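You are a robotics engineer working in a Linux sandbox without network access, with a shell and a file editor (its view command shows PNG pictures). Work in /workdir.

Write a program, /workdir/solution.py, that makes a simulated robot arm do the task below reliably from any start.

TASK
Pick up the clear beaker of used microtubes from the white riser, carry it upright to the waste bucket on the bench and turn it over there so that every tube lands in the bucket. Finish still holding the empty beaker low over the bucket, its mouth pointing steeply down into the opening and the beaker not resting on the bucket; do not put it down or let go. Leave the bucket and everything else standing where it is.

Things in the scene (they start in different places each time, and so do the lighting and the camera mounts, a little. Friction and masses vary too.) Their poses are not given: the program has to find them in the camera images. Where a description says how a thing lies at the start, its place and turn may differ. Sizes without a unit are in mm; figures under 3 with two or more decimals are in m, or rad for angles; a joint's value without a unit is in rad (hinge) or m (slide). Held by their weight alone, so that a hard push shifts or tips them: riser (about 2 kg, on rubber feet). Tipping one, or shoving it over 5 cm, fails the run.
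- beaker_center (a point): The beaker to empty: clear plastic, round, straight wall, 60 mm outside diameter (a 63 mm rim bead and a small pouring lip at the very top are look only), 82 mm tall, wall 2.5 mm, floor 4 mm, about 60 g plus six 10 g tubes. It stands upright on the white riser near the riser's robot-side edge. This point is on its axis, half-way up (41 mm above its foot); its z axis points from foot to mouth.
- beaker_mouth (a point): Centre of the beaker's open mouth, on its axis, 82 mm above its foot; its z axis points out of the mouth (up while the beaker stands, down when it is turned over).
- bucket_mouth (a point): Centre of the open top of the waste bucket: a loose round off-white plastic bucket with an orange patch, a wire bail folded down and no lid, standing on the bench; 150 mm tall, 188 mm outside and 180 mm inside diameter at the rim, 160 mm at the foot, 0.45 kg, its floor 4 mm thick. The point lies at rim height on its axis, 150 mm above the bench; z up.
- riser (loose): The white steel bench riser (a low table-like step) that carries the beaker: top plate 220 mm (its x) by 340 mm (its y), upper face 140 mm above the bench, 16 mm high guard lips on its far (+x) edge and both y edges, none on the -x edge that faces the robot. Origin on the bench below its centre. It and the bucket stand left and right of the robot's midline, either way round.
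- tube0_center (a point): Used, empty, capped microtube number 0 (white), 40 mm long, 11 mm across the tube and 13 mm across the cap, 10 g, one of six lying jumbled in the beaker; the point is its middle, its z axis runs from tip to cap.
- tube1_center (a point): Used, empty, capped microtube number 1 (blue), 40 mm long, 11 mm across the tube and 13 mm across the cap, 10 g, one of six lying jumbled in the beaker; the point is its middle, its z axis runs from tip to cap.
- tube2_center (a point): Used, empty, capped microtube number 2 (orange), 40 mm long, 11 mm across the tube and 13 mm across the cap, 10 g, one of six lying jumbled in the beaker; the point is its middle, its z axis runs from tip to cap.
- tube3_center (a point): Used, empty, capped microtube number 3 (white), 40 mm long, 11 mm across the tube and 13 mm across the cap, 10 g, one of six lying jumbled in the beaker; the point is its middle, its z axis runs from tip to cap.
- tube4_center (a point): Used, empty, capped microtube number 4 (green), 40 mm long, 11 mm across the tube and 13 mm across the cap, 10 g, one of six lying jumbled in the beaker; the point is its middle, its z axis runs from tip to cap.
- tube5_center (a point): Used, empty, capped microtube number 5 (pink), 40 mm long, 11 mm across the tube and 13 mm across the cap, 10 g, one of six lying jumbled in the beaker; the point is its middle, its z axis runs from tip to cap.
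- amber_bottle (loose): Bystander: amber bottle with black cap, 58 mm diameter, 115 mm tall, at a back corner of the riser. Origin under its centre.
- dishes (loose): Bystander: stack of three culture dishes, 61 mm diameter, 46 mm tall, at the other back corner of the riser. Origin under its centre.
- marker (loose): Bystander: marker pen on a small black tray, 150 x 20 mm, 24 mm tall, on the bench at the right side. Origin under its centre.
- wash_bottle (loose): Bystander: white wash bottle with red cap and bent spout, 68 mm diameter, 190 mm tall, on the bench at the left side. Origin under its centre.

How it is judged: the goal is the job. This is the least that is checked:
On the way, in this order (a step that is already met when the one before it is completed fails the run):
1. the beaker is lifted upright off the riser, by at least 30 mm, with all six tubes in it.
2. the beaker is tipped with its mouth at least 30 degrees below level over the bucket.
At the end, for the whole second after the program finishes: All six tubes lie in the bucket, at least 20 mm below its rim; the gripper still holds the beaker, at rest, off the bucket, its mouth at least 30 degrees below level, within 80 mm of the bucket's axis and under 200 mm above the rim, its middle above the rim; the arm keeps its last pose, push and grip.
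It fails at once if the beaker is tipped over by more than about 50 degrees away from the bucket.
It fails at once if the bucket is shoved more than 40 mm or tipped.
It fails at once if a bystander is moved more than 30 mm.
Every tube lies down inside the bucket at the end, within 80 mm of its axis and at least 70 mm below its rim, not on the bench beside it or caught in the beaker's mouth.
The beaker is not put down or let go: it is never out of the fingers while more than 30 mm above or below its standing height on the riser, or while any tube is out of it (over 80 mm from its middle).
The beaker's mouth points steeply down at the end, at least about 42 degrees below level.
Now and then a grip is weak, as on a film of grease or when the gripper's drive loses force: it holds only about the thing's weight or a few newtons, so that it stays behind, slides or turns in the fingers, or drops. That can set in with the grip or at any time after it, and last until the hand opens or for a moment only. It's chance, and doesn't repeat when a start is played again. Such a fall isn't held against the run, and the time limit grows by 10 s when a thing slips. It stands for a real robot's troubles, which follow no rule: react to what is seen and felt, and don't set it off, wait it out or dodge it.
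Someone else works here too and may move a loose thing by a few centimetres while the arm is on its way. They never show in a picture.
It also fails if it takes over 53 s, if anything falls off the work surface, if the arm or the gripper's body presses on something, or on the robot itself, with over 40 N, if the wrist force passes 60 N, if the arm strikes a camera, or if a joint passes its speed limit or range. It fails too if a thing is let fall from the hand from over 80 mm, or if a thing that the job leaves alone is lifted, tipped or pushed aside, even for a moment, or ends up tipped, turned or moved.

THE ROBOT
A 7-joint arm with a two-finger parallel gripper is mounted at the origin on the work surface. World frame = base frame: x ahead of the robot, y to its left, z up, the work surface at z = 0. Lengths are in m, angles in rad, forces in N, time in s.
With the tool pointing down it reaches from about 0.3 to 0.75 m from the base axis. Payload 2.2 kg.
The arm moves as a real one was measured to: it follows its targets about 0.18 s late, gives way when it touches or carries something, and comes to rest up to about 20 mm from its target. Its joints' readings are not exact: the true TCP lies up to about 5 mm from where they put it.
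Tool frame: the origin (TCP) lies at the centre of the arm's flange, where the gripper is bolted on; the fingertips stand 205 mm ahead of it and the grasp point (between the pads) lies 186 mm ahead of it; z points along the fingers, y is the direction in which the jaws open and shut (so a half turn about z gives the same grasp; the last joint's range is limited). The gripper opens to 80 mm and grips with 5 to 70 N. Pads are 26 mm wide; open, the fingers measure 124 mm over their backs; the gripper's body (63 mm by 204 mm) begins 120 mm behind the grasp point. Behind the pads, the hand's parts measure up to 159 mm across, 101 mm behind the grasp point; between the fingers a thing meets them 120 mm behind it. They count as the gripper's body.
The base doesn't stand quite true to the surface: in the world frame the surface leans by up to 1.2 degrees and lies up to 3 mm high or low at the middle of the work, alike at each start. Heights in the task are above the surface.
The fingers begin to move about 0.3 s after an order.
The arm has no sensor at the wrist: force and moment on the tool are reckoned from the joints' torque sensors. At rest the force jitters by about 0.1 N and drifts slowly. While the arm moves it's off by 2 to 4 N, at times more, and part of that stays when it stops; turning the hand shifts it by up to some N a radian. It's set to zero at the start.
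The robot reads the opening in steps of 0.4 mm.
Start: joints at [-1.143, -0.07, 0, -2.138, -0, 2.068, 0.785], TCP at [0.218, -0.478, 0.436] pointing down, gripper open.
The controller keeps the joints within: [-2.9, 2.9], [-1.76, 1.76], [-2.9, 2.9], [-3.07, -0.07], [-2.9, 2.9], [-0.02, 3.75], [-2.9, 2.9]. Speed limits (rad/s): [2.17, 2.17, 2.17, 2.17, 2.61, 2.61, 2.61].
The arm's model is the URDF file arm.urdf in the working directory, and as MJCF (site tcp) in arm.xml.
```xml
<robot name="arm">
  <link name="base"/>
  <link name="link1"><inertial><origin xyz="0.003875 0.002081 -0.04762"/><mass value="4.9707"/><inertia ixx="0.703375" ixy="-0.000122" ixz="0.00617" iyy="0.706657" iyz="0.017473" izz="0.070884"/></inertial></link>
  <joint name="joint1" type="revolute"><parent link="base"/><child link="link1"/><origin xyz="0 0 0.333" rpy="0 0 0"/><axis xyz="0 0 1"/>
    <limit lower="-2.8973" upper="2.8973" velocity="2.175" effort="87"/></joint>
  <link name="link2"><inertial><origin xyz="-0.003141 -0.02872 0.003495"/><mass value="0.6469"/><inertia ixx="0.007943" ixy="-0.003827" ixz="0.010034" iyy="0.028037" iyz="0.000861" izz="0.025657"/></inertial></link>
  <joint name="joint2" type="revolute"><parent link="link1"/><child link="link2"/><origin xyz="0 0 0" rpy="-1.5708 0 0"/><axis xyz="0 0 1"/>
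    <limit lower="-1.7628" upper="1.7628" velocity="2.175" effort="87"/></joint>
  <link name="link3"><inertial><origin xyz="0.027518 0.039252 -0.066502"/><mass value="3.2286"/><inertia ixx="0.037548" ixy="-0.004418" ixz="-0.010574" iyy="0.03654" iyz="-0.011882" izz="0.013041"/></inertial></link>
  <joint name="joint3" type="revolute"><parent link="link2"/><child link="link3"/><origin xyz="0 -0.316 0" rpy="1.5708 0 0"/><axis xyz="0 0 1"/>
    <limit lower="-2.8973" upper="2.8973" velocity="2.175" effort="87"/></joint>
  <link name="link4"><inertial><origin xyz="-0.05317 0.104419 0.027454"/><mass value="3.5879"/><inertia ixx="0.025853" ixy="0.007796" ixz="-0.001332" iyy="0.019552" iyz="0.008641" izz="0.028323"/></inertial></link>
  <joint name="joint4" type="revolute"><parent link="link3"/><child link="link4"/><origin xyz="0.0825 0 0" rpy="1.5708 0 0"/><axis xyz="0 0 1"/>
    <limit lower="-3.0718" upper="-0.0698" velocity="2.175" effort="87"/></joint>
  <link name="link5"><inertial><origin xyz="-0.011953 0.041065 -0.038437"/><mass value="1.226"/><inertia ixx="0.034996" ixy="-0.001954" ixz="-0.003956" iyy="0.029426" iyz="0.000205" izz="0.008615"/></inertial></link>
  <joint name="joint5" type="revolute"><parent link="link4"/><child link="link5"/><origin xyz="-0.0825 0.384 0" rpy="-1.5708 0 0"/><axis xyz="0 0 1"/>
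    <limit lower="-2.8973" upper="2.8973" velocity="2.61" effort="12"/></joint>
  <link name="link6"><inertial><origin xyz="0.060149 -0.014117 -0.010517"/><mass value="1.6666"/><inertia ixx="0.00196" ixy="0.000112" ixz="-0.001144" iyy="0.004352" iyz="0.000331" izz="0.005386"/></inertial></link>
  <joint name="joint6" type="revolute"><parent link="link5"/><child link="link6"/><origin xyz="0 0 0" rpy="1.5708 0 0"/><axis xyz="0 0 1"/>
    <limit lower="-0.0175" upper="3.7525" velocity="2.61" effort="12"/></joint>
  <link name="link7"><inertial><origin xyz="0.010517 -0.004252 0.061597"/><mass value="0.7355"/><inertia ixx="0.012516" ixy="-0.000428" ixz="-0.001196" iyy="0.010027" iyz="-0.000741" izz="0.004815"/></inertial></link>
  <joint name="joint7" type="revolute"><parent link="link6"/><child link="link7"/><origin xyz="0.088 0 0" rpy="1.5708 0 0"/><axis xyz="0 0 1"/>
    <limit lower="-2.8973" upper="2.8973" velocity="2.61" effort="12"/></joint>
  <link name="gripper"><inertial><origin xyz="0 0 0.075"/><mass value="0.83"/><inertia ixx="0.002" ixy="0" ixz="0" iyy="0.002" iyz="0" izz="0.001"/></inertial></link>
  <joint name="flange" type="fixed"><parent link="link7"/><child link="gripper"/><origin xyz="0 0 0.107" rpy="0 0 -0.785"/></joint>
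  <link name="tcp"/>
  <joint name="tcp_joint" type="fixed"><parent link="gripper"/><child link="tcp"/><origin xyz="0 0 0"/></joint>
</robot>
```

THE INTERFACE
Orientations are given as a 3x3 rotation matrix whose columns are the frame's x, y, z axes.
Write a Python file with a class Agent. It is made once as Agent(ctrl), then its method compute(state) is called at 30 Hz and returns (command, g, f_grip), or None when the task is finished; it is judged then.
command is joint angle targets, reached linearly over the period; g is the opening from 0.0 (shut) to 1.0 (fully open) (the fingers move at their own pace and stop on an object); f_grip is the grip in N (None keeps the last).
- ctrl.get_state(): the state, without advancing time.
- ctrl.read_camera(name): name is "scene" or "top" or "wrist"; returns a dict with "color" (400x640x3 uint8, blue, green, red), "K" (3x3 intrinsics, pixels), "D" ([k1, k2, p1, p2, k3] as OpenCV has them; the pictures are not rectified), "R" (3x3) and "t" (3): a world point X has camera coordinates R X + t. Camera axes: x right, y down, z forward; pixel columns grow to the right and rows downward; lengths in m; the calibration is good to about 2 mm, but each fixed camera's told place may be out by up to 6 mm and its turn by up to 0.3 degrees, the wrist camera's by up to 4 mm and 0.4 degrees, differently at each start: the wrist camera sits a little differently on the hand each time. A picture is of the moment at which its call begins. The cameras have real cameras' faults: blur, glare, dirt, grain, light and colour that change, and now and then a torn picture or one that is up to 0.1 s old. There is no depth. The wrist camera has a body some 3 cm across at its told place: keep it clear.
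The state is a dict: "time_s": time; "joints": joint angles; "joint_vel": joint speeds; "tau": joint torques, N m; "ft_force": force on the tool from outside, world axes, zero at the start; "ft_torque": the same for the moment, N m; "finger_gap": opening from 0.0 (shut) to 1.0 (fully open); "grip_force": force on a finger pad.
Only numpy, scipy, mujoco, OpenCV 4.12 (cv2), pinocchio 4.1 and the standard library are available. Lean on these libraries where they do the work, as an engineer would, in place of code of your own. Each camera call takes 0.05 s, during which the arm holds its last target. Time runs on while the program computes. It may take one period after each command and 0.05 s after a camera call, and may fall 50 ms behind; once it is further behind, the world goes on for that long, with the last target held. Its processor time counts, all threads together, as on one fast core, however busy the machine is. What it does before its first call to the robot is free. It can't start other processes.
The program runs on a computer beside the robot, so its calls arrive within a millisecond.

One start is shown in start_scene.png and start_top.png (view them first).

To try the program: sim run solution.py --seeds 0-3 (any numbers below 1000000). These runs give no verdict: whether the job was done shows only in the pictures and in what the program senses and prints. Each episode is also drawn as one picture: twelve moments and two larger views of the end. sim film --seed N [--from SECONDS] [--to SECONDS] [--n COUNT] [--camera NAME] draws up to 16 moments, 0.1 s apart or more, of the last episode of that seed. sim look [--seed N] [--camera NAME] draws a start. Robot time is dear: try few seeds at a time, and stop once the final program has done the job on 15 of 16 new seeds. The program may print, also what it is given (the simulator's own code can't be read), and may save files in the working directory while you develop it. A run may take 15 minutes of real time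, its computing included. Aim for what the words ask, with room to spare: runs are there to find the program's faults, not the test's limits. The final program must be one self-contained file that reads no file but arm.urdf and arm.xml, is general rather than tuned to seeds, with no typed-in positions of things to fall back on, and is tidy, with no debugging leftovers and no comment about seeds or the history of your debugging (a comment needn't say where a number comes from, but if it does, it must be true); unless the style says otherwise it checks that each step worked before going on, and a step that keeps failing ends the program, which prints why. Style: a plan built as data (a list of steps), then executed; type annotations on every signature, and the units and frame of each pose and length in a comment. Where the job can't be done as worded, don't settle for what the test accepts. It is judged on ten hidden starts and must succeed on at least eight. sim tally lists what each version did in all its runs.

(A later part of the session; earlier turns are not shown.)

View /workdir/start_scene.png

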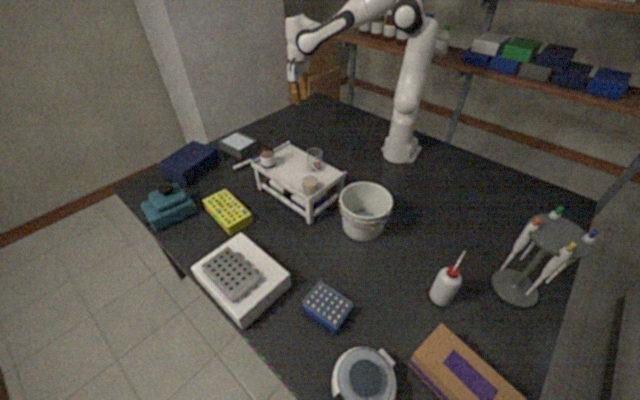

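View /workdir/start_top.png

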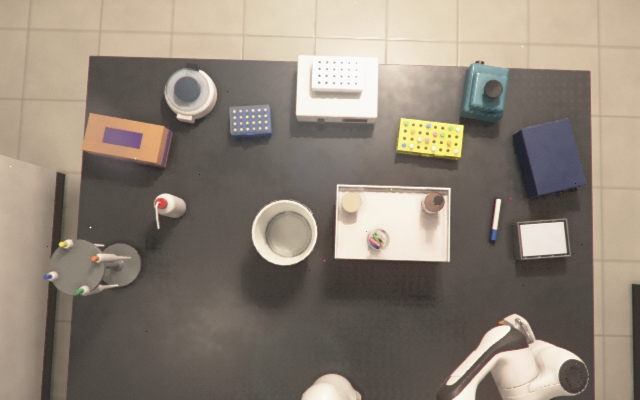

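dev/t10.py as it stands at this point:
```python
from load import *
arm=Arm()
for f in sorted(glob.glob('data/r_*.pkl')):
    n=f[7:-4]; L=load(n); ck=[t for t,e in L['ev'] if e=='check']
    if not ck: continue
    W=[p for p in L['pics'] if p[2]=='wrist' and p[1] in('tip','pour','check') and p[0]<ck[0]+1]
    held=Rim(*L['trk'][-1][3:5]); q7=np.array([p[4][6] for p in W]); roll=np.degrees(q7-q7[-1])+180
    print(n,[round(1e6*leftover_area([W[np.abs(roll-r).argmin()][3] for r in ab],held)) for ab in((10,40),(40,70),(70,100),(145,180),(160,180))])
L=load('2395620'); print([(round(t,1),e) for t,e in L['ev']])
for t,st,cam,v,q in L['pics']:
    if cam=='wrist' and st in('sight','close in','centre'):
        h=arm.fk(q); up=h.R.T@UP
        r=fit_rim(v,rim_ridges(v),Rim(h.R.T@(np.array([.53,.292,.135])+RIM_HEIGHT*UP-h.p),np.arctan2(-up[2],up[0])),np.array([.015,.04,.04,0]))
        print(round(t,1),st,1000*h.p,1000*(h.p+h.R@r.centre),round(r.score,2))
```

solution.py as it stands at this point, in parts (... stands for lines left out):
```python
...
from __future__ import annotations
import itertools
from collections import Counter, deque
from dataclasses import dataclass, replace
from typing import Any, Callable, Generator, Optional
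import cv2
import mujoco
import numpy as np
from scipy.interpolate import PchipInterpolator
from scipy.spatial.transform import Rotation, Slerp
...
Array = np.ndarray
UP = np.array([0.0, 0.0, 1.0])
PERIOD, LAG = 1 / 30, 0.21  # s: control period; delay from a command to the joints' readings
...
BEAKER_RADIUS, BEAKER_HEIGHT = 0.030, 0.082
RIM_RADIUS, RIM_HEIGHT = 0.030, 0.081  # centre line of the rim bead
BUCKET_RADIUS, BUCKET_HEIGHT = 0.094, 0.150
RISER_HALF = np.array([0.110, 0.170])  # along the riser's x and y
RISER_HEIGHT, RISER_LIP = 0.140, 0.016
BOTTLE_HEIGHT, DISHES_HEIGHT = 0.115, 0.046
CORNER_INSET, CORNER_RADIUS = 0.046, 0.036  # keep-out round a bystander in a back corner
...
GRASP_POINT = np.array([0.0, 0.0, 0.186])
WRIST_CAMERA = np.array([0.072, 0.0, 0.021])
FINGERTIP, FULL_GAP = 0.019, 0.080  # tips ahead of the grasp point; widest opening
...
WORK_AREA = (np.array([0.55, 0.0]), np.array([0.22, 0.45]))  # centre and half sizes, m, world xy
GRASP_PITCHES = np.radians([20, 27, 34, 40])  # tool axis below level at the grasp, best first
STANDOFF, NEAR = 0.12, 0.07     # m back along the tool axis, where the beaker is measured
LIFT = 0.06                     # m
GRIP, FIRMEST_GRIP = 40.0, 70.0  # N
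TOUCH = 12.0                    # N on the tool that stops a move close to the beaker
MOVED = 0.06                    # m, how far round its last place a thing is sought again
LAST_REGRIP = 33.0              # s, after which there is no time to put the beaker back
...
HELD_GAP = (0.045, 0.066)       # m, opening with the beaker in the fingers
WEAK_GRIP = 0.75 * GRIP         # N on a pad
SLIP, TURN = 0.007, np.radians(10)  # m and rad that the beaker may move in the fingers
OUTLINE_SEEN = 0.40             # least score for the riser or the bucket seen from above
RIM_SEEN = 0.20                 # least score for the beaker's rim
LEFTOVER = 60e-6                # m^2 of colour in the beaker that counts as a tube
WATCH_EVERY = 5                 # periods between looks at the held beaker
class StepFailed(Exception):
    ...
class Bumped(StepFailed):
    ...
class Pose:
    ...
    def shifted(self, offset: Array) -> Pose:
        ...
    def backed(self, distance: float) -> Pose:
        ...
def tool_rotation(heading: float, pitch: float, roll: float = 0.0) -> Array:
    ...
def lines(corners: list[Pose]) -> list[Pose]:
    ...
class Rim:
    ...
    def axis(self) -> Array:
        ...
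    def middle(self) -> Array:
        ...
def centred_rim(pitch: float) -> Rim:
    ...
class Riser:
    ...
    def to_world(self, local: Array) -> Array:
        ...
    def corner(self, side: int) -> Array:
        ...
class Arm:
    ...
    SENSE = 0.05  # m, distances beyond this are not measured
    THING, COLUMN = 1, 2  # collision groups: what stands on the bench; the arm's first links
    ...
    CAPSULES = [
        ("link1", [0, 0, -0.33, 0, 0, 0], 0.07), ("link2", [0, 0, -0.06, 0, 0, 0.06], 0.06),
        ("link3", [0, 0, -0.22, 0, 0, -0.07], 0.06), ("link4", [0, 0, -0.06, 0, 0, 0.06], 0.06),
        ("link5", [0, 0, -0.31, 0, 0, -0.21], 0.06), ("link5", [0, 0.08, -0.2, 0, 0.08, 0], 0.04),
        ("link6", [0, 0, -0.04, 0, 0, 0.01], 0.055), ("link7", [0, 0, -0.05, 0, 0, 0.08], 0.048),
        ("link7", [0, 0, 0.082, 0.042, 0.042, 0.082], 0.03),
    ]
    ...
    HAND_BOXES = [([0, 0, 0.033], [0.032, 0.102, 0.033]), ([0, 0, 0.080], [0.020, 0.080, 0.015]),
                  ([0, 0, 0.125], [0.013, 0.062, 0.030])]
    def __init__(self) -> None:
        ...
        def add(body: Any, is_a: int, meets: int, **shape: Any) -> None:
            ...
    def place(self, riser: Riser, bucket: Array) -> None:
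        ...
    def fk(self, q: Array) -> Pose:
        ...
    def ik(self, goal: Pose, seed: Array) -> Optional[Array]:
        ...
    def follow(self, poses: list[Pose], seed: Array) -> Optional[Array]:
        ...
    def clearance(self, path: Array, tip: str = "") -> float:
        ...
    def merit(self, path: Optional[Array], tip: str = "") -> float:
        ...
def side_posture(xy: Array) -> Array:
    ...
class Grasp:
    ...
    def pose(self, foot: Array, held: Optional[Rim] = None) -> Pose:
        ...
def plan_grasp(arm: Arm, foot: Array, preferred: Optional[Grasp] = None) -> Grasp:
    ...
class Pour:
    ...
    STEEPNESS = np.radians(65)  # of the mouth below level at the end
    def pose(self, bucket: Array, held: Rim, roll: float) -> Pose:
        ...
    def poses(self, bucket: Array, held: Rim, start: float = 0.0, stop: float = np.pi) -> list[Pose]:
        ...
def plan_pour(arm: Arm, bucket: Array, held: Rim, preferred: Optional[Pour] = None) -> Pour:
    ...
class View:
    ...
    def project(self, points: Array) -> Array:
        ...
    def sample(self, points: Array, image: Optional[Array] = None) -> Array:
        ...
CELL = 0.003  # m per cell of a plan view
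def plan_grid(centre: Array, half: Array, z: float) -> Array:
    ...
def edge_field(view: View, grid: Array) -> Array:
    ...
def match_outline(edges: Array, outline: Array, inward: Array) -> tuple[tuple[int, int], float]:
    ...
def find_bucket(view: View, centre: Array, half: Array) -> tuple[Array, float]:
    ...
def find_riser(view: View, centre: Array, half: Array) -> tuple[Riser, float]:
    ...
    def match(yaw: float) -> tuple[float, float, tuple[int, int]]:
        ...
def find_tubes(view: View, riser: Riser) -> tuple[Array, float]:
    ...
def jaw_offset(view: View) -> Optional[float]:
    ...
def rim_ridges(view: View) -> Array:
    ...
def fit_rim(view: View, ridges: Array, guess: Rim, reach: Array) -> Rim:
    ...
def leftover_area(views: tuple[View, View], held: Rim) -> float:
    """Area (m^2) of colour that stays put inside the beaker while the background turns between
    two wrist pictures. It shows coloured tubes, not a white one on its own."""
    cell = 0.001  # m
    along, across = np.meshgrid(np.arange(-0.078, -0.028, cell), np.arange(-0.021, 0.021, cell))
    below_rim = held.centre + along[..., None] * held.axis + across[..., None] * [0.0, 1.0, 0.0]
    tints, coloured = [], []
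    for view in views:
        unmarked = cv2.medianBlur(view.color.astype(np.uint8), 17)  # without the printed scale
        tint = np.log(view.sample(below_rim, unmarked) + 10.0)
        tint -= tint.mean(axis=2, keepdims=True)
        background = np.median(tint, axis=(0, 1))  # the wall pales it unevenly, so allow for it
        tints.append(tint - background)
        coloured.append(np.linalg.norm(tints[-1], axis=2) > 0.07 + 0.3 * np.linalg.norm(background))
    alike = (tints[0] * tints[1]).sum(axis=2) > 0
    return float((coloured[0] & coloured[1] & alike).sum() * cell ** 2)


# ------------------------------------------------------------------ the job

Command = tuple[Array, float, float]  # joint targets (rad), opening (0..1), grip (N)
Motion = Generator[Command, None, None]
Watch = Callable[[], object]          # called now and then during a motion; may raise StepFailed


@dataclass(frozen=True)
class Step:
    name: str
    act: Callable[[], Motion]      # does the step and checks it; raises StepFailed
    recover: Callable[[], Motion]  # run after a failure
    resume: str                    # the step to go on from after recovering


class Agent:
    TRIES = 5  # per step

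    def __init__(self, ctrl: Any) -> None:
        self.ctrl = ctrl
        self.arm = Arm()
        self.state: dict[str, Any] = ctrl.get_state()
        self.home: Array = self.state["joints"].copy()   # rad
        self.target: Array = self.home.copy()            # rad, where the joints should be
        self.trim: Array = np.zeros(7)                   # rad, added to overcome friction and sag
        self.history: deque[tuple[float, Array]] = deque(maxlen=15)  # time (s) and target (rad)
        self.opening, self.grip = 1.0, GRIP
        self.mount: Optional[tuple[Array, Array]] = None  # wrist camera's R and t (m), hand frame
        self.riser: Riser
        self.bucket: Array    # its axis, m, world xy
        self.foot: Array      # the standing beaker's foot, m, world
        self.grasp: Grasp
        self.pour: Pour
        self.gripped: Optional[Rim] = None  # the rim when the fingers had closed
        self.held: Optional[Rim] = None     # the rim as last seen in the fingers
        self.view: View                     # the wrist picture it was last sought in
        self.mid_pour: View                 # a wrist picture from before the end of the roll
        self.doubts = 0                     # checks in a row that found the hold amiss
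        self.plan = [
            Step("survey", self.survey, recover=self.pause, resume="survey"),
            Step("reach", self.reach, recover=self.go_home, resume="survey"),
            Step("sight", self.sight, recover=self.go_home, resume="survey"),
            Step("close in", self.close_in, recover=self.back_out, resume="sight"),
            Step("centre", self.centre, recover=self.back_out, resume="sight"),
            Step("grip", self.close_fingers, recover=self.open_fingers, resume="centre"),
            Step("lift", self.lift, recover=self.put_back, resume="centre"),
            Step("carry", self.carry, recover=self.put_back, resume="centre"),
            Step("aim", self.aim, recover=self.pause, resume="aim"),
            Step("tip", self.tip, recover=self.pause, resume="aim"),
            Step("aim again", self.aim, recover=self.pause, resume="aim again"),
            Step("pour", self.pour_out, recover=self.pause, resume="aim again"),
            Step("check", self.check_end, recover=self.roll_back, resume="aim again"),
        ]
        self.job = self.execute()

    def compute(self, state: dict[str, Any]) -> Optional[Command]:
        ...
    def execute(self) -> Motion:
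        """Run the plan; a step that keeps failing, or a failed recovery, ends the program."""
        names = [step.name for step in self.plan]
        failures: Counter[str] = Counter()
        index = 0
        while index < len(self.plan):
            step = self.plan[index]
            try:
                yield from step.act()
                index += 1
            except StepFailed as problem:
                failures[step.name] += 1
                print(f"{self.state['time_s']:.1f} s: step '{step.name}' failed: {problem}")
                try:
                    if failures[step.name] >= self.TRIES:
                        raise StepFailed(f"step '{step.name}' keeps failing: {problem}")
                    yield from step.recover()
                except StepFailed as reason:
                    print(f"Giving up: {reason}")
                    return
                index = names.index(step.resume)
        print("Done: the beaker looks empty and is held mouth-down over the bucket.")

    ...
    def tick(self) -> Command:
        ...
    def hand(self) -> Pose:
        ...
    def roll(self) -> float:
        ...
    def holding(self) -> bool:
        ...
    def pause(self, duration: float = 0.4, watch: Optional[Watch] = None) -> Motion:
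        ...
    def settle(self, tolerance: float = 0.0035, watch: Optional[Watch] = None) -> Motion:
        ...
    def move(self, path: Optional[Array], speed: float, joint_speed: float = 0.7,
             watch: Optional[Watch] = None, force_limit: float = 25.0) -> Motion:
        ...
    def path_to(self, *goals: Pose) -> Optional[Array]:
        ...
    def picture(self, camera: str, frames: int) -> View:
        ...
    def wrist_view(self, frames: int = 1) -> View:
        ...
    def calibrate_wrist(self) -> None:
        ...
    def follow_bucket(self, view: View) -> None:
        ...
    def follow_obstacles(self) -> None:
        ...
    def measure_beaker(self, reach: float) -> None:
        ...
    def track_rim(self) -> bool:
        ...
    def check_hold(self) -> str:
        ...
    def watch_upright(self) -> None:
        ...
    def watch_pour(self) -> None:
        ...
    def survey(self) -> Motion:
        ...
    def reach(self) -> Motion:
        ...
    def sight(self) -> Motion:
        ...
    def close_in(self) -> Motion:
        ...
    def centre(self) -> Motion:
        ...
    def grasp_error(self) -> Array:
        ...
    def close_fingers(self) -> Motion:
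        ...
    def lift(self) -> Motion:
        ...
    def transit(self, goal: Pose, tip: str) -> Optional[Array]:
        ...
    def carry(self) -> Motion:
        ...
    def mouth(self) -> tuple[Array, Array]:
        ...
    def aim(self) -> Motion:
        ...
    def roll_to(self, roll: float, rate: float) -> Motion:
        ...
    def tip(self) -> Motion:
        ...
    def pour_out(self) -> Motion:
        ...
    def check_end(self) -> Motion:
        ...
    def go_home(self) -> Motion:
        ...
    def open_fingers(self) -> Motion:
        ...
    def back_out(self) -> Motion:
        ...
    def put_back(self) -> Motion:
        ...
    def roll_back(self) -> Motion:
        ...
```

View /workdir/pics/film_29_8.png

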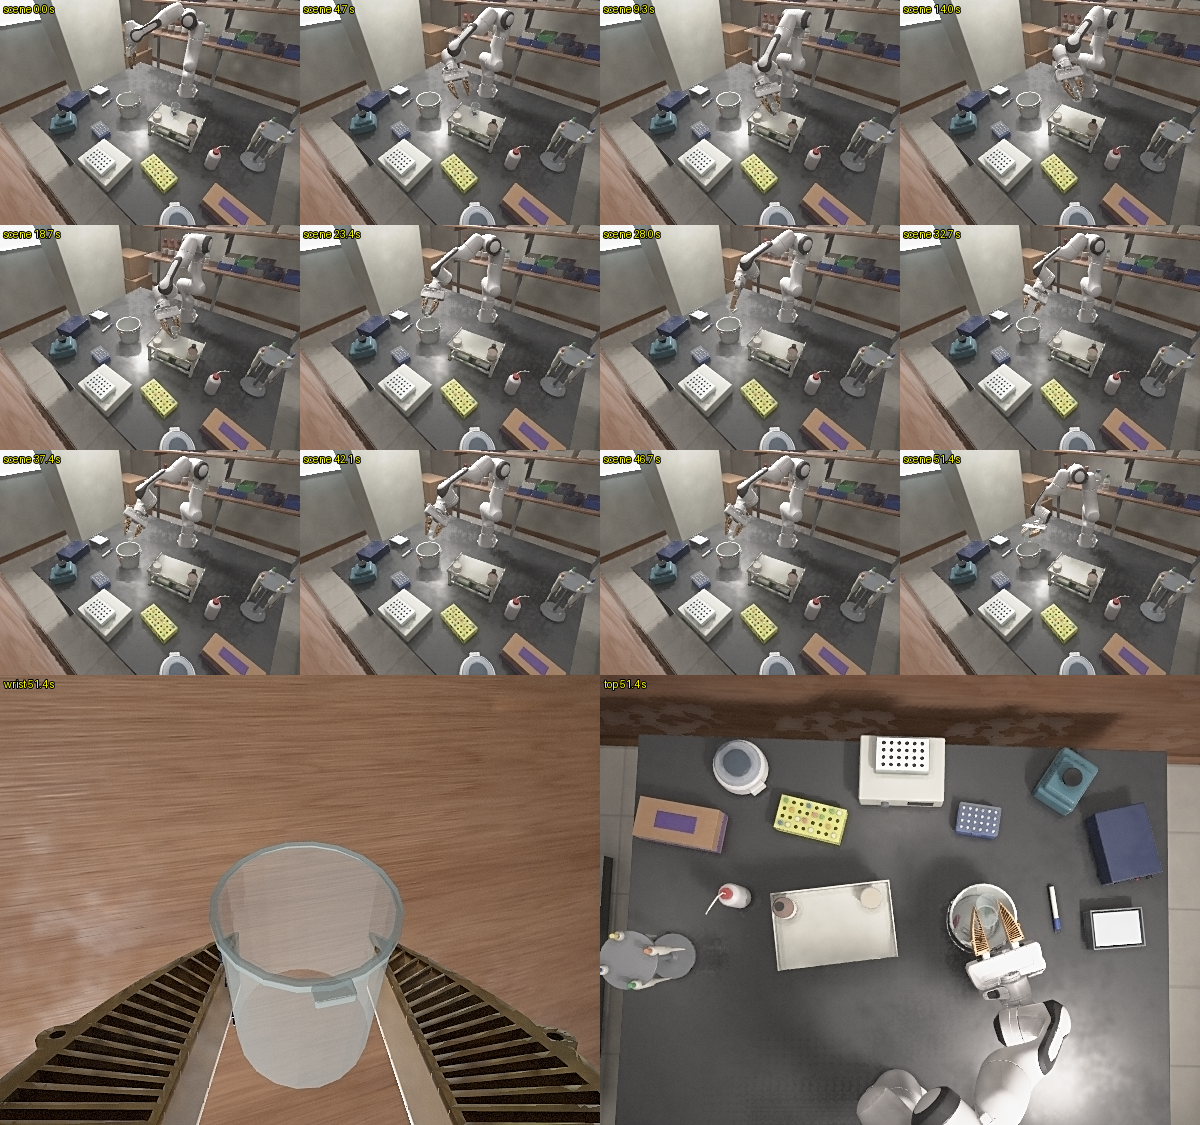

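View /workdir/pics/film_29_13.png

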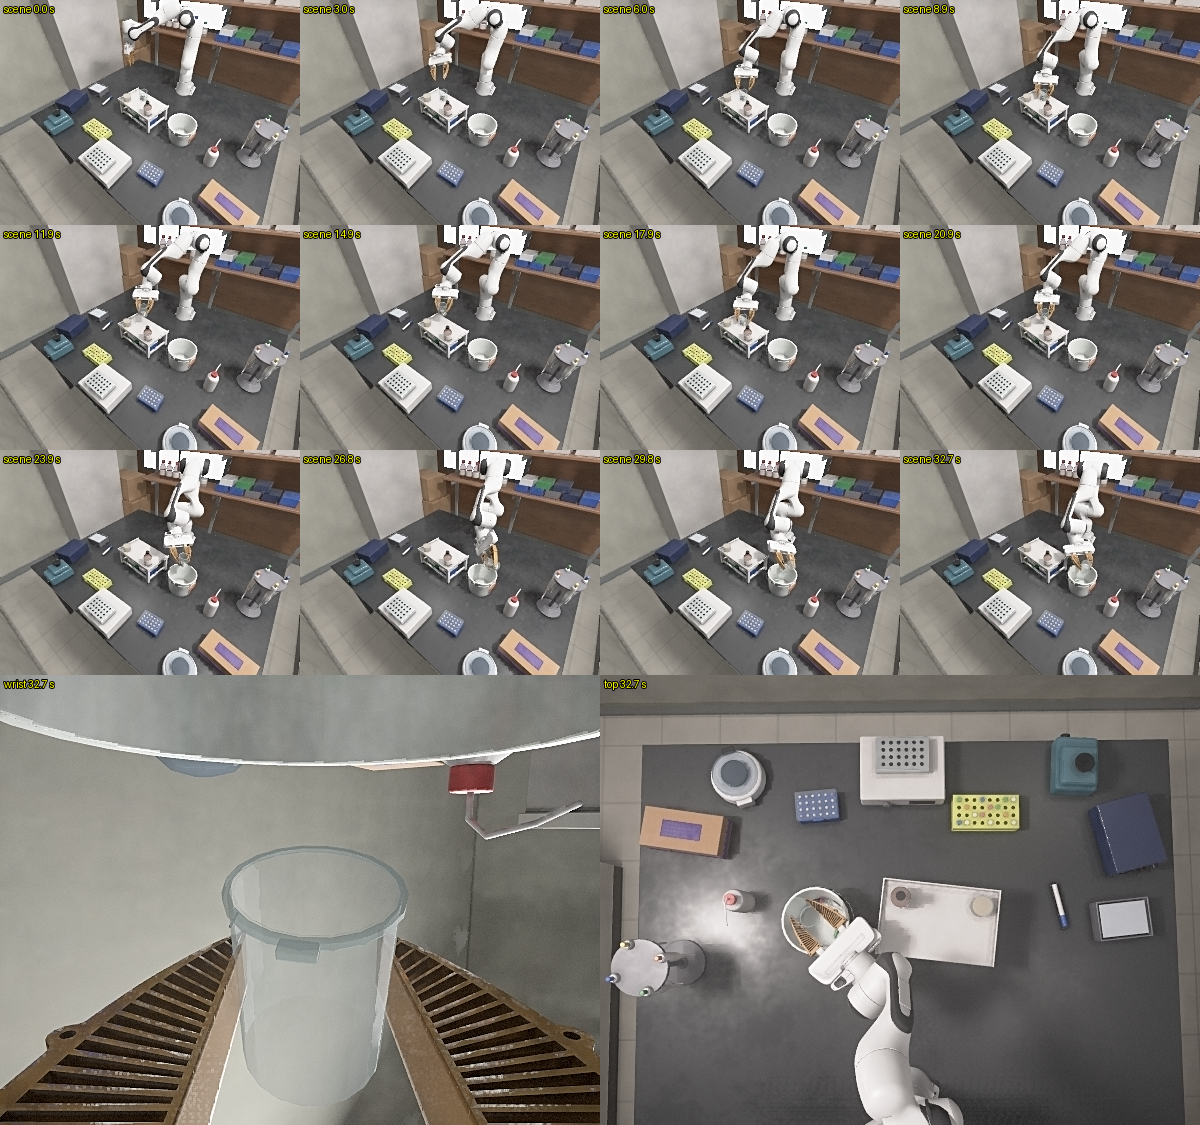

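```bash
cd /workdir; python - <<'E'
s=open('solution.py').read()
def rep(a,b):
    global s
    assert s.count(a)>=1,a
    s=s.replace(a,b)
rep('''    along, across = np.meshgrid(np.arange(-0.078, -0.028, cell), np.arange(-0.021, 0.021, cell))
''','''    sight = held.centre - WRIST_CAMERA + GRASP_POINT
    overhang = RIM_RADIUS * np.tan(np.arcsin(-sight @ held.axis / np.linalg.norm(sight))) + 0.010  # m
    along, across = np.meshgrid(np.arange(-0.078, -min(overhang, 0.06), cell),
                                np.arange(-0.021, 0.021, cell))
''')
rep('''    resume: str                    # the step to go on from after recovering
''','''    resume: str                    # the step to go on from after recovering
    tries: int = 5
    until: float = np.inf          # s, after which there is no time to try it again
''')
rep("    TRIES = 5  # per step\n\n","")
rep('''                    if failures[step.name] >= self.TRIES:
                        raise StepFailed(f"step '{step.name}' keeps failing: {problem}")
''','''                    if failures[step.name] >= step.tries or self.state["time_s"] > step.until:
                        raise StepFailed(f"no tries or no time left for step '{step.name}': {problem}")
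''')
rep('''recover=self.roll_back, resume="aim again")''','''recover=self.roll_back, resume="aim again", tries=3, until=44.0)''')
open('solution.py','w').write(s)
E
python dev/t10.py | head -13; cat solution.py
```

```text
222029888 [915, 1101, 554, 0, 0]
222038319 [382, 310, 405, 0, 0]
222047467 [274, 128, 32, 0, 0]
222052508 [690, 216, 485, 0, 0]
222313427 [949, 897, 43, 0, 0]
222320772 [666, 777, 798, 41, 21]
222369808 [1048, 628, 571, 0, 0]
222376068 [904, 865, 102, 0, 0]
222380531 [952, 993, 259, 0, 0]
222395620 [688, 4, 37, 0, 0]
222661666 [876, 592, 510, 0, 0]
222663739 [940, 713, 571, 0, 0]
222717676 [259, 258, 285, 0, 0]
"""Empty a beaker of microtubes into the waste bucket.

The beaker is gripped from the side, carried upright and rolled over about the tool axis.
Units: m, rad, s, N. Positions and rotations are in the world (base) frame unless a comment
says otherwise. The "grasp point" is the point between the pads.
"""
from __future__ import annotations

import itertools
from collections import Counter, deque
from dataclasses import dataclass, replace
from typing import Any, Callable, Generator, Optional

import cv2
import mujoco
import numpy as np
from scipy.interpolate import PchipInterpolator
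from scipy.spatial.transform import Rotation, Slerp

cv2.setNumThreads(1)

Array = np.ndarray
UP = np.array([0.0, 0.0, 1.0])
PERIOD, LAG = 1 / 30, 0.21  # s: control period; delay from a command to the joints' readings

# Sizes of things, m.
BEAKER_RADIUS, BEAKER_HEIGHT = 0.030, 0.082
RIM_RADIUS, RIM_HEIGHT = 0.030, 0.081  # centre line of the rim bead
BUCKET_RADIUS, BUCKET_HEIGHT = 0.094, 0.150
RISER_HALF = np.array([0.110, 0.170])  # along the riser's x and y
RISER_HEIGHT, RISER_LIP = 0.140, 0.016
BOTTLE_HEIGHT, DISHES_HEIGHT = 0.115, 0.046
CORNER_INSET, CORNER_RADIUS = 0.046, 0.036  # keep-out round a bystander in a back corner

# The hand, m, tool frame.
GRASP_POINT = np.array([0.0, 0.0, 0.186])
WRIST_CAMERA = np.array([0.072, 0.0, 0.021])
FINGERTIP, FULL_GAP = 0.019, 0.080  # tips ahead of the grasp point; widest opening

# How the job is done.
WORK_AREA = (np.array([0.55, 0.0]), np.array([0.22, 0.45]))  # centre and half sizes, m, world xy
GRASP_PITCHES = np.radians([20, 27, 34, 40])  # tool axis below level at the grasp, best first
STANDOFF, NEAR = 0.12, 0.07     # m back along the tool axis, where the beaker is measured
LIFT = 0.06                     # m
GRIP, FIRMEST_GRIP = 40.0, 70.0  # N
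TOUCH = 12.0                    # N on the tool that stops a move close to the beaker
MOVED = 0.06                    # m, how far round its last place a thing is sought again
LAST_REGRIP = 33.0              # s, after which there is no time to put the beaker back

# What the checks accept.
HELD_GAP = (0.045, 0.066)       # m, opening with the beaker in the fingers
WEAK_GRIP = 0.75 * GRIP         # N on a pad
SLIP, TURN = 0.007, np.radians(10)  # m and rad that the beaker may move in the fingers
OUTLINE_SEEN = 0.40             # least score for the riser or the bucket seen from above
RIM_SEEN = 0.20                 # least score for the beaker's rim
LEFTOVER = 60e-6                # m^2 of colour in the beaker that counts as a tube
WATCH_EVERY = 5                 # periods between looks at the held beaker


class StepFailed(Exception):
    """A step's check did not pass; the message says why."""


class Bumped(StepFailed):
    """A move was stopped by a force on the tool."""


# ------------------------------------------------------------------ geometry and planning

@dataclass(frozen=True)
class Pose:
    p: Array  # grasp point, m, world
    R: Array  # tool axes as columns, world

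    def shifted(self, offset: Array) -> Pose:
        """The pose moved by offset (m, world)."""
        return Pose(self.p + offset, self.R)

    def backed(self, distance: float) -> Pose:
        """The pose drawn back along the tool axis by distance (m)."""
        return self.shifted(-distance * self.R[:, 2])


def tool_rotation(heading: float, pitch: float, roll: float = 0.0) -> Array:
    """Tool axes (world) for a heading from +x, a pitch below level and a roll about the tool
    axis, all in rad. With no roll the jaws are level and the wrist camera is on top."""
    return Rotation.from_euler("ZYZ", [heading, np.pi / 2 + pitch, np.pi + roll]).as_matrix()


def lines(corners: list[Pose]) -> list[Pose]:
    """Poses some 15 mm or 0.1 rad apart on straight lines through corners, the first left out."""
    poses = []
    for a, b in itertools.pairwise(corners):
        ends = Rotation.from_matrix([a.R, b.R])
        size = max(np.linalg.norm(b.p - a.p) / 0.015, (ends[0].inv() * ends[1]).magnitude() / 0.1)
        shares = np.linspace(0, 1, int(size) + 2)[1:]
        poses += [Pose(a.p + share * (b.p - a.p), R)
                  for share, R in zip(shares, Slerp([0, 1], ends)(shares).as_matrix())]
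    return poses


@dataclass(frozen=True)
class Rim:
    """The beaker's rim as the wrist camera sees it."""
    centre: Array  # m, hand frame
    pitch: float   # rad: the tool axis would point this far below level with the beaker upright
    score: float = 0.0

    @property
    def axis(self) -> Array:
        """Direction from foot to mouth, hand frame."""
        return np.array([np.cos(self.pitch), 0.0, -np.sin(self.pitch)])

    @property
    def middle(self) -> Array:
        """Middle of the beaker, m, hand frame."""
        return self.centre - (RIM_HEIGHT - BEAKER_HEIGHT / 2) * self.axis


def centred_rim(pitch: float) -> Rim:
    """The rim of a beaker held by its middle, with the tool axis pitch (rad) below level."""
    return Rim(tool_rotation(0.0, pitch).T @ UP * (RIM_HEIGHT - BEAKER_HEIGHT / 2), pitch)


@dataclass
class Riser:
    xy: Array         # centre, m, world
    yaw: float        # rad about world z
    bottle_side: int  # sign of the riser-frame y of the corner with the tall bottle

    def to_world(self, local: Array) -> Array:
        """World xy (m) of riser-frame xy points (m)."""
        c, s = np.cos(self.yaw), np.sin(self.yaw)
        return self.xy + local @ np.array([[c, s], [-s, c]])

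    def corner(self, side: int) -> Array:
        """Centre (m, world xy) of the keep-out in a back corner."""
        return self.to_world((RISER_HALF - CORNER_INSET) * [1, side])


class Arm:
    """Kinematics of the arm, and its distance from itself, the bench, the riser and the bucket."""

    SENSE = 0.05  # m, distances beyond this are not measured
    THING, COLUMN = 1, 2  # collision groups: what stands on the bench; the arm's first links
    # Capsules that wrap the links: body, end points (m, body frame), radius (m).
    CAPSULES = [
        ("link1", [0, 0, -0.33, 0, 0, 0], 0.07), ("link2", [0, 0, -0.06, 0, 0, 0.06], 0.06),
        ("link3", [0, 0, -0.22, 0, 0, -0.07], 0.06), ("link4", [0, 0, -0.06, 0, 0, 0.06], 0.06),
        ("link5", [0, 0, -0.31, 0, 0, -0.21], 0.06), ("link5", [0, 0.08, -0.2, 0, 0.08, 0], 0.04),
        ("link6", [0, 0, -0.04, 0, 0, 0.01], 0.055), ("link7", [0, 0, -0.05, 0, 0, 0.08], 0.048),
        ("link7", [0, 0, 0.082, 0.042, 0.042, 0.082], 0.03),
    ]
    # Boxes that wrap the hand: centre and half sizes (m, tool frame).
    HAND_BOXES = [([0, 0, 0.033], [0.032, 0.102, 0.033]), ([0, 0, 0.080], [0.020, 0.080, 0.015]),
                  ([0, 0, 0.125], [0.013, 0.062, 0.030])]

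    def __init__(self) -> None:
        spec = mujoco.MjSpec.from_file("arm.xml")
        kind = mujoco.mjtGeom
        thing, column = self.THING, self.COLUMN

        def add(body: Any, is_a: int, meets: int, **shape: Any) -> None:
            body.add_geom(contype=is_a, conaffinity=meets, margin=self.SENSE, **shape)

        for name, ends, radius in self.CAPSULES:
            is_a = column if name in ("link1", "link2") else 0
            meets = {"link5": thing | column, "link6": thing | column, "link7": thing | column,
                     "link4": thing}.get(name, 0)
            add(spec.body(name), is_a, meets, type=kind.mjGEOM_CAPSULE, fromto=ends, size=[radius, 0, 0])
        hand = spec.body("gripper")
        signs = np.array(list(itertools.product((-1, 1), repeat=3)))
        for k, (centre, half) in enumerate(self.HAND_BOXES):  # meshes give true distances to boxes
            spec.add_mesh(name=f"hand{k}", uservert=(centre + signs * half).ravel())
            add(hand, 0, thing | column, type=kind.mjGEOM_MESH, meshname=f"hand{k}")
        add(hand, 0, thing | column, type=kind.mjGEOM_SPHERE, size=[0.02, 0, 0], pos=WRIST_CAMERA)
        add(hand, 0, thing, name="fingers", type=kind.mjGEOM_CYLINDER, size=[0.023, 0, 0],
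            fromto=[0, -0.05, GRASP_POINT[2], 0, 0.05, GRASP_POINT[2]])
        rim = centred_rim(GRASP_PITCHES[0]).centre
        add(hand, 0, thing, name="beaker", type=kind.mjGEOM_CYLINDER, size=[BEAKER_RADIUS + 0.01, 0, 0],
            fromto=np.r_[GRASP_POINT - rim, GRASP_POINT + rim])
        add(spec.worldbody, thing, 0, type=kind.mjGEOM_PLANE, size=[2, 2, 0.1])

        riser, bucket, bottle, dishes = (spec.worldbody.add_body(mocap=True) for _ in range(4))
        add(riser, thing, 0, type=kind.mjGEOM_BOX, size=[*RISER_HALF, RISER_HEIGHT])
        for side in (-1, 1):
            add(riser, thing, 0, type=kind.mjGEOM_BOX, pos=[0, side * RISER_HALF[1], RISER_HEIGHT],
                size=[RISER_HALF[0], 0.003, RISER_LIP])
        for body, radius, top in ((bucket, BUCKET_RADIUS + 0.005, BUCKET_HEIGHT),
                                  (bottle, CORNER_RADIUS, RISER_HEIGHT + BOTTLE_HEIGHT),
                                  (dishes, CORNER_RADIUS, RISER_HEIGHT + DISHES_HEIGHT)):
            add(body, thing, 0, type=kind.mjGEOM_CYLINDER, size=[radius, top, 0])
        self.model = spec.compile()
        self.data = mujoco.MjData(self.model)
        self.low, self.high = self.model.jnt_range.T

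    def place(self, riser: Riser, bucket: Array) -> None:
        """Stand the obstacles where they were seen (bucket: m, world xy)."""
        self.data.mocap_pos[:, :2] = [riser.xy, bucket, riser.corner(riser.bottle_side),
                                      riser.corner(-riser.bottle_side)]
        self.data.mocap_quat[0] = [np.cos(riser.yaw / 2), 0, 0, np.sin(riser.yaw / 2)]

    def fk(self, q: Array) -> Pose:
        self.data.qpos[:] = q
        mujoco.mj_kinematics(self.model, self.data)
        R = self.data.site_xmat[0].reshape(3, 3).copy()
        return Pose(self.data.site_xpos[0] + R @ GRASP_POINT, R)

    def ik(self, goal: Pose, seed: Array) -> Optional[Array]:
        """Joints near seed that reach goal with joint 3 at zero, or None."""
        q, jac, free = seed.copy(), np.zeros((6, 7)), [0, 1, 3, 4, 5, 6]
        q[2] = 0.0
        quat, error = np.zeros(4), np.zeros(6)
        for _ in range(40):
            now = self.fk(q)
            error[:3] = goal.p - now.p
            mujoco.mju_mat2Quat(quat, (goal.R @ now.R.T).ravel())
            mujoco.mju_quat2Vel(error[3:], quat, 1.0)
            if np.abs(error).max() < 1e-4:
                return q
            mujoco.mj_comPos(self.model, self.data)
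            mujoco.mj_jac(self.model, self.data, jac[:3], jac[3:], now.p, self.model.site_bodyid[0])
            J = jac[:, free]
            dq = np.linalg.solve(J.T @ J + 1e-5 * np.eye(6), J.T @ error)
            q[free] += dq * min(1.0, 0.4 / np.abs(dq).max())
            q = np.clip(q, self.low + 0.05, self.high - 0.05)
        return None

    def follow(self, poses: list[Pose], seed: Array) -> Optional[Array]:
        """Joints (one row per pose) that run through poses from seed, or None."""
        path = []
        for pose in poses:
            seed = self.ik(pose, seed)
            if seed is None:
                return None
            path.append(seed)
        return np.array(path)

    def clearance(self, path: Array, tip: str = "") -> float:
        """Least distance (m) from an obstacle along a joint path. The "fingers" or the held
        "beaker" count only when named as tip."""
        for name in ("fingers", "beaker"):
            self.model.geom(name).conaffinity = self.THING * (name == tip)
        least = self.SENSE
        for q in path:
            self.fk(q)
            mujoco.mj_collision(self.model, self.data)
            least = min(least, self.data.contact.dist.min(initial=least))
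        return float(least)

    def merit(self, path: Optional[Array], tip: str = "") -> float:
        """1 for a path with ample room to obstacles and joint limits, 0 or less for none."""
        if path is None:
            return -np.inf
        joint_room = np.minimum(path - self.low, self.high - path).min()  # rad
        return min(self.clearance(path, tip) / 0.035, joint_room / 0.15, 1.0)


def side_posture(xy: Array) -> Array:
    """Rough joints, as an IK seed, for a hand that points ahead and to the left at xy (m, world)."""
    return np.array([np.arctan2(xy[1], xy[0]) - 0.4, 0.1, 0.0, -2.5, 1.8, 2.0, -1.8])


@dataclass(frozen=True)
class Grasp:
    """How the hand comes at the standing beaker."""
    heading: float  # rad, world
    pitch: float    # rad below level

    def pose(self, foot: Array, held: Optional[Rim] = None) -> Pose:
        """The hand with the beaker upright at foot (m, world), held by its middle or as given."""
        held = held or centred_rim(self.pitch)
        R = tool_rotation(self.heading, held.pitch)
        return Pose(foot + RIM_HEIGHT * UP - R @ held.centre, R)


def plan_grasp(arm: Arm, foot: Array, preferred: Optional[Grasp] = None) -> Grasp:
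    """The preferred or else the flattest grasp with room round the beaker at foot (m, world)."""
    slants = np.radians([45, 40, 50, 35, 55, 30, 60, 25, 65, 20, 70, 15, 80])
    headings = np.arctan2(foot[1], foot[0]) + slants
    grasps = [Grasp(heading, pitch) for pitch in GRASP_PITCHES for heading in headings]
    best: tuple[Optional[Grasp], float] = (None, 0.0)
    for grasp in [preferred, *grasps] if preferred else grasps:
        poses = [grasp.pose(foot).backed(d) for d in np.linspace(-0.01, STANDOFF, 5)]
        merit = arm.merit(arm.follow(poses, side_posture(foot))) - (grasp.pitch - GRASP_PITCHES[0])
        if merit > best[1] + 0.05:
            best = (grasp, merit)
    if best[1] < 0.1:
        raise StepFailed("there is no room for the hand round the beaker")
    return best[0]


@dataclass(frozen=True)
class Pour:
    """How the beaker is turned over: the hand rolls half a turn while its pitch flattens."""
    heading: float  # rad, world
    height: float   # m, the beaker's middle above the bucket's rim at the end
    rise: float     # m, extra height while the hand's wide body swings through
    shift: float    # m, of the beaker's mouth to the hand's left of the bucket's axis

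    STEEPNESS = np.radians(65)  # of the mouth below level at the end

    def pose(self, bucket: Array, held: Rim, roll: float) -> Pose:
        """The hand at roll (rad, 0..pi), with the mouth over the bucket's axis (m, world xy)."""
        late = np.clip(roll / (np.pi / 2) - 1, 0, 1) ** 2
        end_pitch = np.clip(np.pi / 2 - self.STEEPNESS - held.pitch, *np.radians([-10, 20]))
        R = tool_rotation(self.heading, (1 - late) * held.pitch + late * end_pitch, roll)
        left = np.array([-np.sin(self.heading), np.cos(self.heading)])
< truncated lines 322-668 >
...------------------------------------------------------------- looking

    def picture(self, camera: str, frames: int) -> View:
        """The median of some frames, which removes grain and a torn frame."""
        shots = [self.ctrl.read_camera(camera) for _ in range(frames)]
        stack = [shot["color"] for shot in shots]
        color = np.median(stack, axis=0) if frames > 1 else stack[0]
        return View(color.astype(np.float32), *(np.asarray(shots[-1][key]) for key in "KDRt"))

    def wrist_view(self, frames: int = 1) -> View:
        """A wrist picture calibrated in the hand frame."""
        return replace(self.picture("wrist", frames), R=self.mount[0], t=self.mount[1])

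    def calibrate_wrist(self) -> None:
        """Take the camera's told place on the resting hand, corrected by the fingertips it sees."""
        view, hand = self.picture("wrist", 3), self.hand()
        R, t = view.R @ hand.R, view.R @ hand.p + view.t
        offset = jaw_offset(replace(view, R=R, t=t))
        self.mount = (R, t + R[:, 1] * (offset or 0.0))

    def follow_bucket(self, view: View) -> None:
        """Find the bucket again, as someone may have moved it; a hidden one keeps its last place."""
        bucket, score = find_bucket(view, self.bucket, np.full(2, MOVED))
        if score > OUTLINE_SEEN:
            self.bucket = bucket
        self.arm.place(self.riser, self.bucket)

    def follow_obstacles(self) -> None:
        """Find the riser and the bucket again."""
        view = self.picture("top", 3)
        riser, score = find_riser(view, self.riser.xy, np.full(2, MOVED))
        if score > OUTLINE_SEEN:
            self.riser = replace(riser, bottle_side=self.riser.bottle_side)
        self.follow_bucket(view)

    def measure_beaker(self, reach: float) -> None:
        """Update the standing beaker's foot from its rim, sought within reach (m) of the last place."""
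        view, hand = self.wrist_view(3), self.hand()
        up = hand.R.T @ UP
        guess = Rim(hand.R.T @ (self.foot + RIM_HEIGHT * UP - hand.p), np.arctan2(-up[2], up[0]))
        rim = fit_rim(view, rim_ridges(view), guess, np.array([0.015, reach, reach, 0.0]))
        if rim.score < RIM_SEEN + 0.03:
            raise StepFailed("the wrist camera sees no upright beaker there")
        self.foot = hand.p + hand.R @ rim.centre - RIM_HEIGHT * UP

    def track_rim(self) -> bool:
        """Follow the held beaker's rim in the wrist picture; False if it is not seen."""
        view = self.view = self.wrist_view()
        ridges = rim_ridges(view)
        rim = fit_rim(view, ridges, self.held, np.zeros(4))
        for reach, gain in (([0.009, 0.002, 0.004, 0.07], 0.04), ([0.033, 0.002, 0.016, 0.28], 0.08)):
            moved = fit_rim(view, ridges, self.held, np.array(reach))
            if moved.score > rim.score + gain:
                rim = moved
            if rim.score >= RIM_SEEN:
                self.held = rim
                return True
        return False

    def check_hold(self) -> str:
        """Look at and feel the hold, and fail if the beaker is gone. If it slips, squeeze harder
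        and say how; otherwise return an empty string."""
        if not self.holding():
            raise StepFailed("the beaker has left the fingers")
        self.track_rim()
        slid = abs(self.held.middle[0] - self.gripped.middle[0])
        turned = abs(self.held.pitch - self.gripped.pitch)
        force = self.state["grip_force"]
        if slid < SLIP and turned < TURN and force > WEAK_GRIP:
            return ""
        self.grip = FIRMEST_GRIP
        return f"{slid * 1000:.0f} mm, {np.degrees(turned):.0f} degrees, {force:.0f} N on a pad"

    def watch_upright(self) -> None:
        """Fail on a slipping grip, so that the beaker is put back. Over the bucket it is safer to
        go on, as tipping and emptying the beaker take the load off the grip."""
        slip = self.check_hold()
        self.doubts = self.doubts + 1 if slip else 0
        at_bucket = np.linalg.norm(self.hand().p[:2] - self.bucket) < BUCKET_RADIUS
        if self.doubts >= 2 and not at_bucket and self.state["time_s"] < LAST_REGRIP:
            raise StepFailed(f"the grip is slipping ({slip})")

    def watch_pour(self) -> None:
        """Follow the beaker in the fingers, and keep a picture to tell it from its background."""
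        self.check_hold()
        if self.roll() < np.radians(160):
            self.mid_pour = self.view

    # -------------------------------------------------------------- steps

    def survey(self) -> Motion:
        """Find the riser, the bucket and the beaker from above, and see that the job is in reach."""
        if self.mount is None:
            self.calibrate_wrist()
        view = self.picture("top", 3)
        self.bucket, bucket_score = find_bucket(view, *WORK_AREA)
        self.riser, riser_score = find_riser(view, *WORK_AREA)
        if min(bucket_score, riser_score) < OUTLINE_SEEN:
            raise StepFailed("the top camera does not show both the riser and the bucket")
        xy, contrast = find_tubes(view, self.riser)
        if contrast < 4.0:
            raise StepFailed("the top camera shows no beaker of tubes on the riser")
        self.foot = np.array([*xy, RISER_HEIGHT])
        self.arm.place(self.riser, self.bucket)
        self.grasp = plan_grasp(self.arm, self.foot)
        self.pour = plan_pour(self.arm, self.bucket, centred_rim(self.grasp.pitch))
        yield self.tick()

    def reach(self) -> Motion:
        """Swing the hand to the standoff, coming down from above."""
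        standoff = self.grasp.pose(self.foot).backed(STANDOFF)
        for rise in (0.08, 0.14, 0.20):
            descent = self.arm.follow(lines([standoff.shifted(rise * UP), standoff]), side_posture(self.foot))
            if descent is None:
                continue
            path = np.vstack([np.linspace(self.target, descent[0], 16)[1:], descent[1:]])
            if self.arm.clearance(path[:16], "fingers") > 0.03:
                yield from self.move(path, 0.35, 0.9)
                yield from self.settle(0.005)
                return
        raise StepFailed("there is no clear way to the beaker")

    def sight(self) -> Motion:
        """Measure the beaker from the standoff and choose the heading anew."""
        self.follow_obstacles()
        self.measure_beaker(MOVED)
        self.grasp = plan_grasp(self.arm, self.foot, self.grasp)
        yield self.tick()

    def close_in(self) -> Motion:
        """Line the open fingers up just short of the beaker, then slide them round it."""
        for _ in range(3):
            planned = self.foot
            yield from self.move(self.path_to(self.grasp.pose(planned).backed(NEAR)), 0.08,
                                 force_limit=TOUCH)
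            yield from self.settle(0.005)
            self.measure_beaker(0.04)
            if np.linalg.norm(self.foot - planned) < 0.008:
                yield from self.move(self.path_to(self.grasp.pose(self.foot)), 0.07,
                                     force_limit=TOUCH)
                yield from self.settle()
                self.follow_obstacles()
                return
        raise StepFailed("the beaker's place does not repeat between looks")

    def centre(self) -> Motion:
        """See that the beaker's middle is between the pads, and correct the hand if it is not."""
        for _ in range(4):
            if (self.grasp_error() > [0.045, 0.015, 0.025]).any():
                break
            self.measure_beaker(0.016)
            if (self.grasp_error() < [0.005, 0.003, 0.006]).all():
                return
            yield from self.move(self.path_to(self.grasp.pose(self.foot)), 0.05,
                                 force_limit=TOUCH)
            yield from self.settle()
        raise StepFailed("the beaker is not between the fingers")

    def grasp_error(self) -> Array:
        """Distances (m) from the grasp point to the standing beaker's middle, along the tool axes."""
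        hand = self.hand()
        return np.abs(hand.R.T @ (self.grasp.pose(self.foot).p - hand.p))

    def close_fingers(self) -> Motion:
        """Close on the beaker and note how it sits in the fingers."""
        self.opening, self.grip = 0.0, GRIP
        for _ in range(round(1.2 / PERIOD)):
            yield self.tick()
            if self.state["grip_force"] > WEAK_GRIP:
                break
        yield from self.pause(0.15)
        view = self.wrist_view(3)
        self.held = fit_rim(view, rim_ridges(view), centred_rim(self.grasp.pitch),
                            np.array([0.009, 0.004, 0.008, 0.07]))
        yield self.tick()
        if not self.holding() or self.state["grip_force"] < WEAK_GRIP:
            raise StepFailed(f"the fingers hold {self.state['finger_gap'] * FULL_GAP * 1000:.0f} mm "
                             f"with {self.state['grip_force']:.0f} N")
        if self.held.score < RIM_SEEN:
            raise StepFailed("the beaker's rim is not seen between the fingers")
        self.gripped, self.doubts = self.held, 0
        hand = self.hand()
        self.foot = hand.p + hand.R @ self.held.centre - RIM_HEIGHT * UP

    def lift(self) -> Motion:
        """Raise the beaker straight up and see that it comes along."""
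        yield from self.move(self.path_to(self.arm.fk(self.target).shifted(LIFT * UP)), 0.08,
                             watch=self.watch_upright)
        yield from self.pause(LAG, self.watch_upright)

    def transit(self, goal: Pose, tip: str) -> Optional[Array]:
        """The lowest joint path to goal that leaves room round the arm and the tip of the hand."""
        start = self.arm.fk(self.target)
        best: tuple[Optional[Array], float] = (None, 0.0)
        for z in max(start.p[2], goal.p[2]) + np.arange(0.0, 0.13, 0.03):
            path = self.path_to(*(end.shifted((z - end.p[2]) * UP) for end in (start, goal)), goal)
            merit = self.arm.merit(path, tip)
            if merit > best[1] + 0.05:
                best = (path, merit)
            if best[1] > 0.85:
                break
        return best[0]

    def carry(self) -> Motion:
        """Carry the beaker upright to where the pour begins."""
        self.pour = plan_pour(self.arm, self.bucket, self.held)
        path = self.transit(self.pour.pose(self.bucket, self.held, 0.0), "beaker")
        yield from self.move(path, 0.22, watch=self.watch_upright)
        yield from self.pause(LAG, self.watch_upright)

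    def mouth(self) -> tuple[Array, Array]:
        """The centre of the held beaker's mouth (m, world) and the way it points (world)."""
        hand = self.hand()
        return hand.p + hand.R @ self.held.centre, hand.R @ self.held.axis

    def aim(self) -> Motion:
        """See that the beaker's mouth is over the bucket, and follow a bucket that has been moved."""
        for _ in range(3):
            planned = self.bucket
            self.follow_bucket(self.picture("top", 3))
            yield self.tick()
            moved = np.linalg.norm(self.bucket - planned) > 0.010
            if not moved and np.linalg.norm(self.mouth()[0][:2] - self.bucket) < 0.035:
                return
            self.pour = plan_pour(self.arm, self.bucket, self.held, self.pour)
            goal = self.pour.pose(self.bucket, self.held, self.roll())
            yield from self.move(self.path_to(goal), 0.1, watch=self.watch_pour)
            yield from self.settle(0.005)
        raise StepFailed("the beaker's mouth does not come over the bucket")

    def roll_to(self, roll: float, rate: float) -> Motion:
        """Follow the pour from where it has got to roll (rad), at a mean rate (rad/s)."""
        poses = self.pour.poses(self.bucket, self.held, self.roll(), roll)
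        yield from self.move(self.arm.follow(poses, self.target), 0.1, rate, self.watch_pour)

    def tip(self) -> Motion:
        """Roll the beaker as far as it goes with the tubes still safely inside."""
        yield from self.roll_to(np.radians(70), 1.0)

    def pour_out(self) -> Motion:
        """Roll on until the mouth points down."""
        yield from self.roll_to(np.pi, 0.7)
        yield from self.settle(0.005)

    def check_end(self) -> Motion:
        """See that the beaker is empty, still held, and mouth-down low over the bucket."""
        yield from self.pause(0.3)
        self.follow_bucket(self.picture("top", 3))
        self.check_hold()
        mouth, axis = self.mouth()
        if leftover_area((self.mid_pour, self.view), self.held) > LEFTOVER:
            raise StepFailed("a tube is still in the beaker")
        if -axis[2] < np.sin(np.radians(50)):
            raise StepFailed("the beaker's mouth does not point steeply down")
        if np.linalg.norm(mouth[:2] - self.bucket) > 0.045 or not 0.0 < mouth[2] - BUCKET_HEIGHT < 0.15:
            raise StepFailed("the beaker's mouth is not low over the bucket")

    # -------------------------------------------------------------- recoveries

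    def go_home(self) -> Motion:
        """Clear the top camera's view."""
        yield from self.move(self.path_to(self.arm.fk(self.target).shifted(0.12 * UP)), 0.2)
        yield from self.move(self.home[None], 0.35, 0.9)
        yield from self.settle(0.01)

    def open_fingers(self) -> Motion:
        self.opening = 1.0
        for _ in range(round(2.0 / PERIOD)):
            yield self.tick()
            if self.state["finger_gap"] > 0.97:
                return
        raise StepFailed("the fingers do not open")

    def back_out(self) -> Motion:
        """Take the open hand back to the standoff."""
        standoff = self.grasp.pose(self.foot).backed(STANDOFF)
        nearby = np.linalg.norm((self.hand().p - self.foot)[:2]) < STANDOFF + 0.02
        path = self.path_to(standoff) if nearby else self.transit(standoff, "fingers")
        yield from self.move(path, 0.15)
        yield from self.settle(0.005)

    def put_back(self) -> Motion:
        """Stand the beaker on the riser again and open the fingers, ready for a fresh grip."""
        if self.holding() and np.linalg.norm((self.hand().p - self.foot)[:2]) > 0.02:
            above = self.grasp.pose(self.foot + 0.04 * UP, self.held)
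            yield from self.move(self.transit(above, "beaker"), 0.25, watch=self.track_rim)
        try:
            for height, speed in ((0.012, 0.1), (0.0, 0.04)):  # m above the riser, m/s
                if self.holding():
                    self.track_rim()
                    goal = self.grasp.pose(self.foot + height * UP, self.held)
                    yield from self.move(self.path_to(goal), speed, force_limit=TOUCH)
        except Bumped:
            pass  # the beaker's foot has met the riser
        yield from self.pause(LAG)
        yield from self.open_fingers()

    def roll_back(self) -> Motion:
        """Roll back part of the way, so that pouring again loosens any tube left behind."""
        yield from self.roll_to(np.radians(120), 1.3)
```

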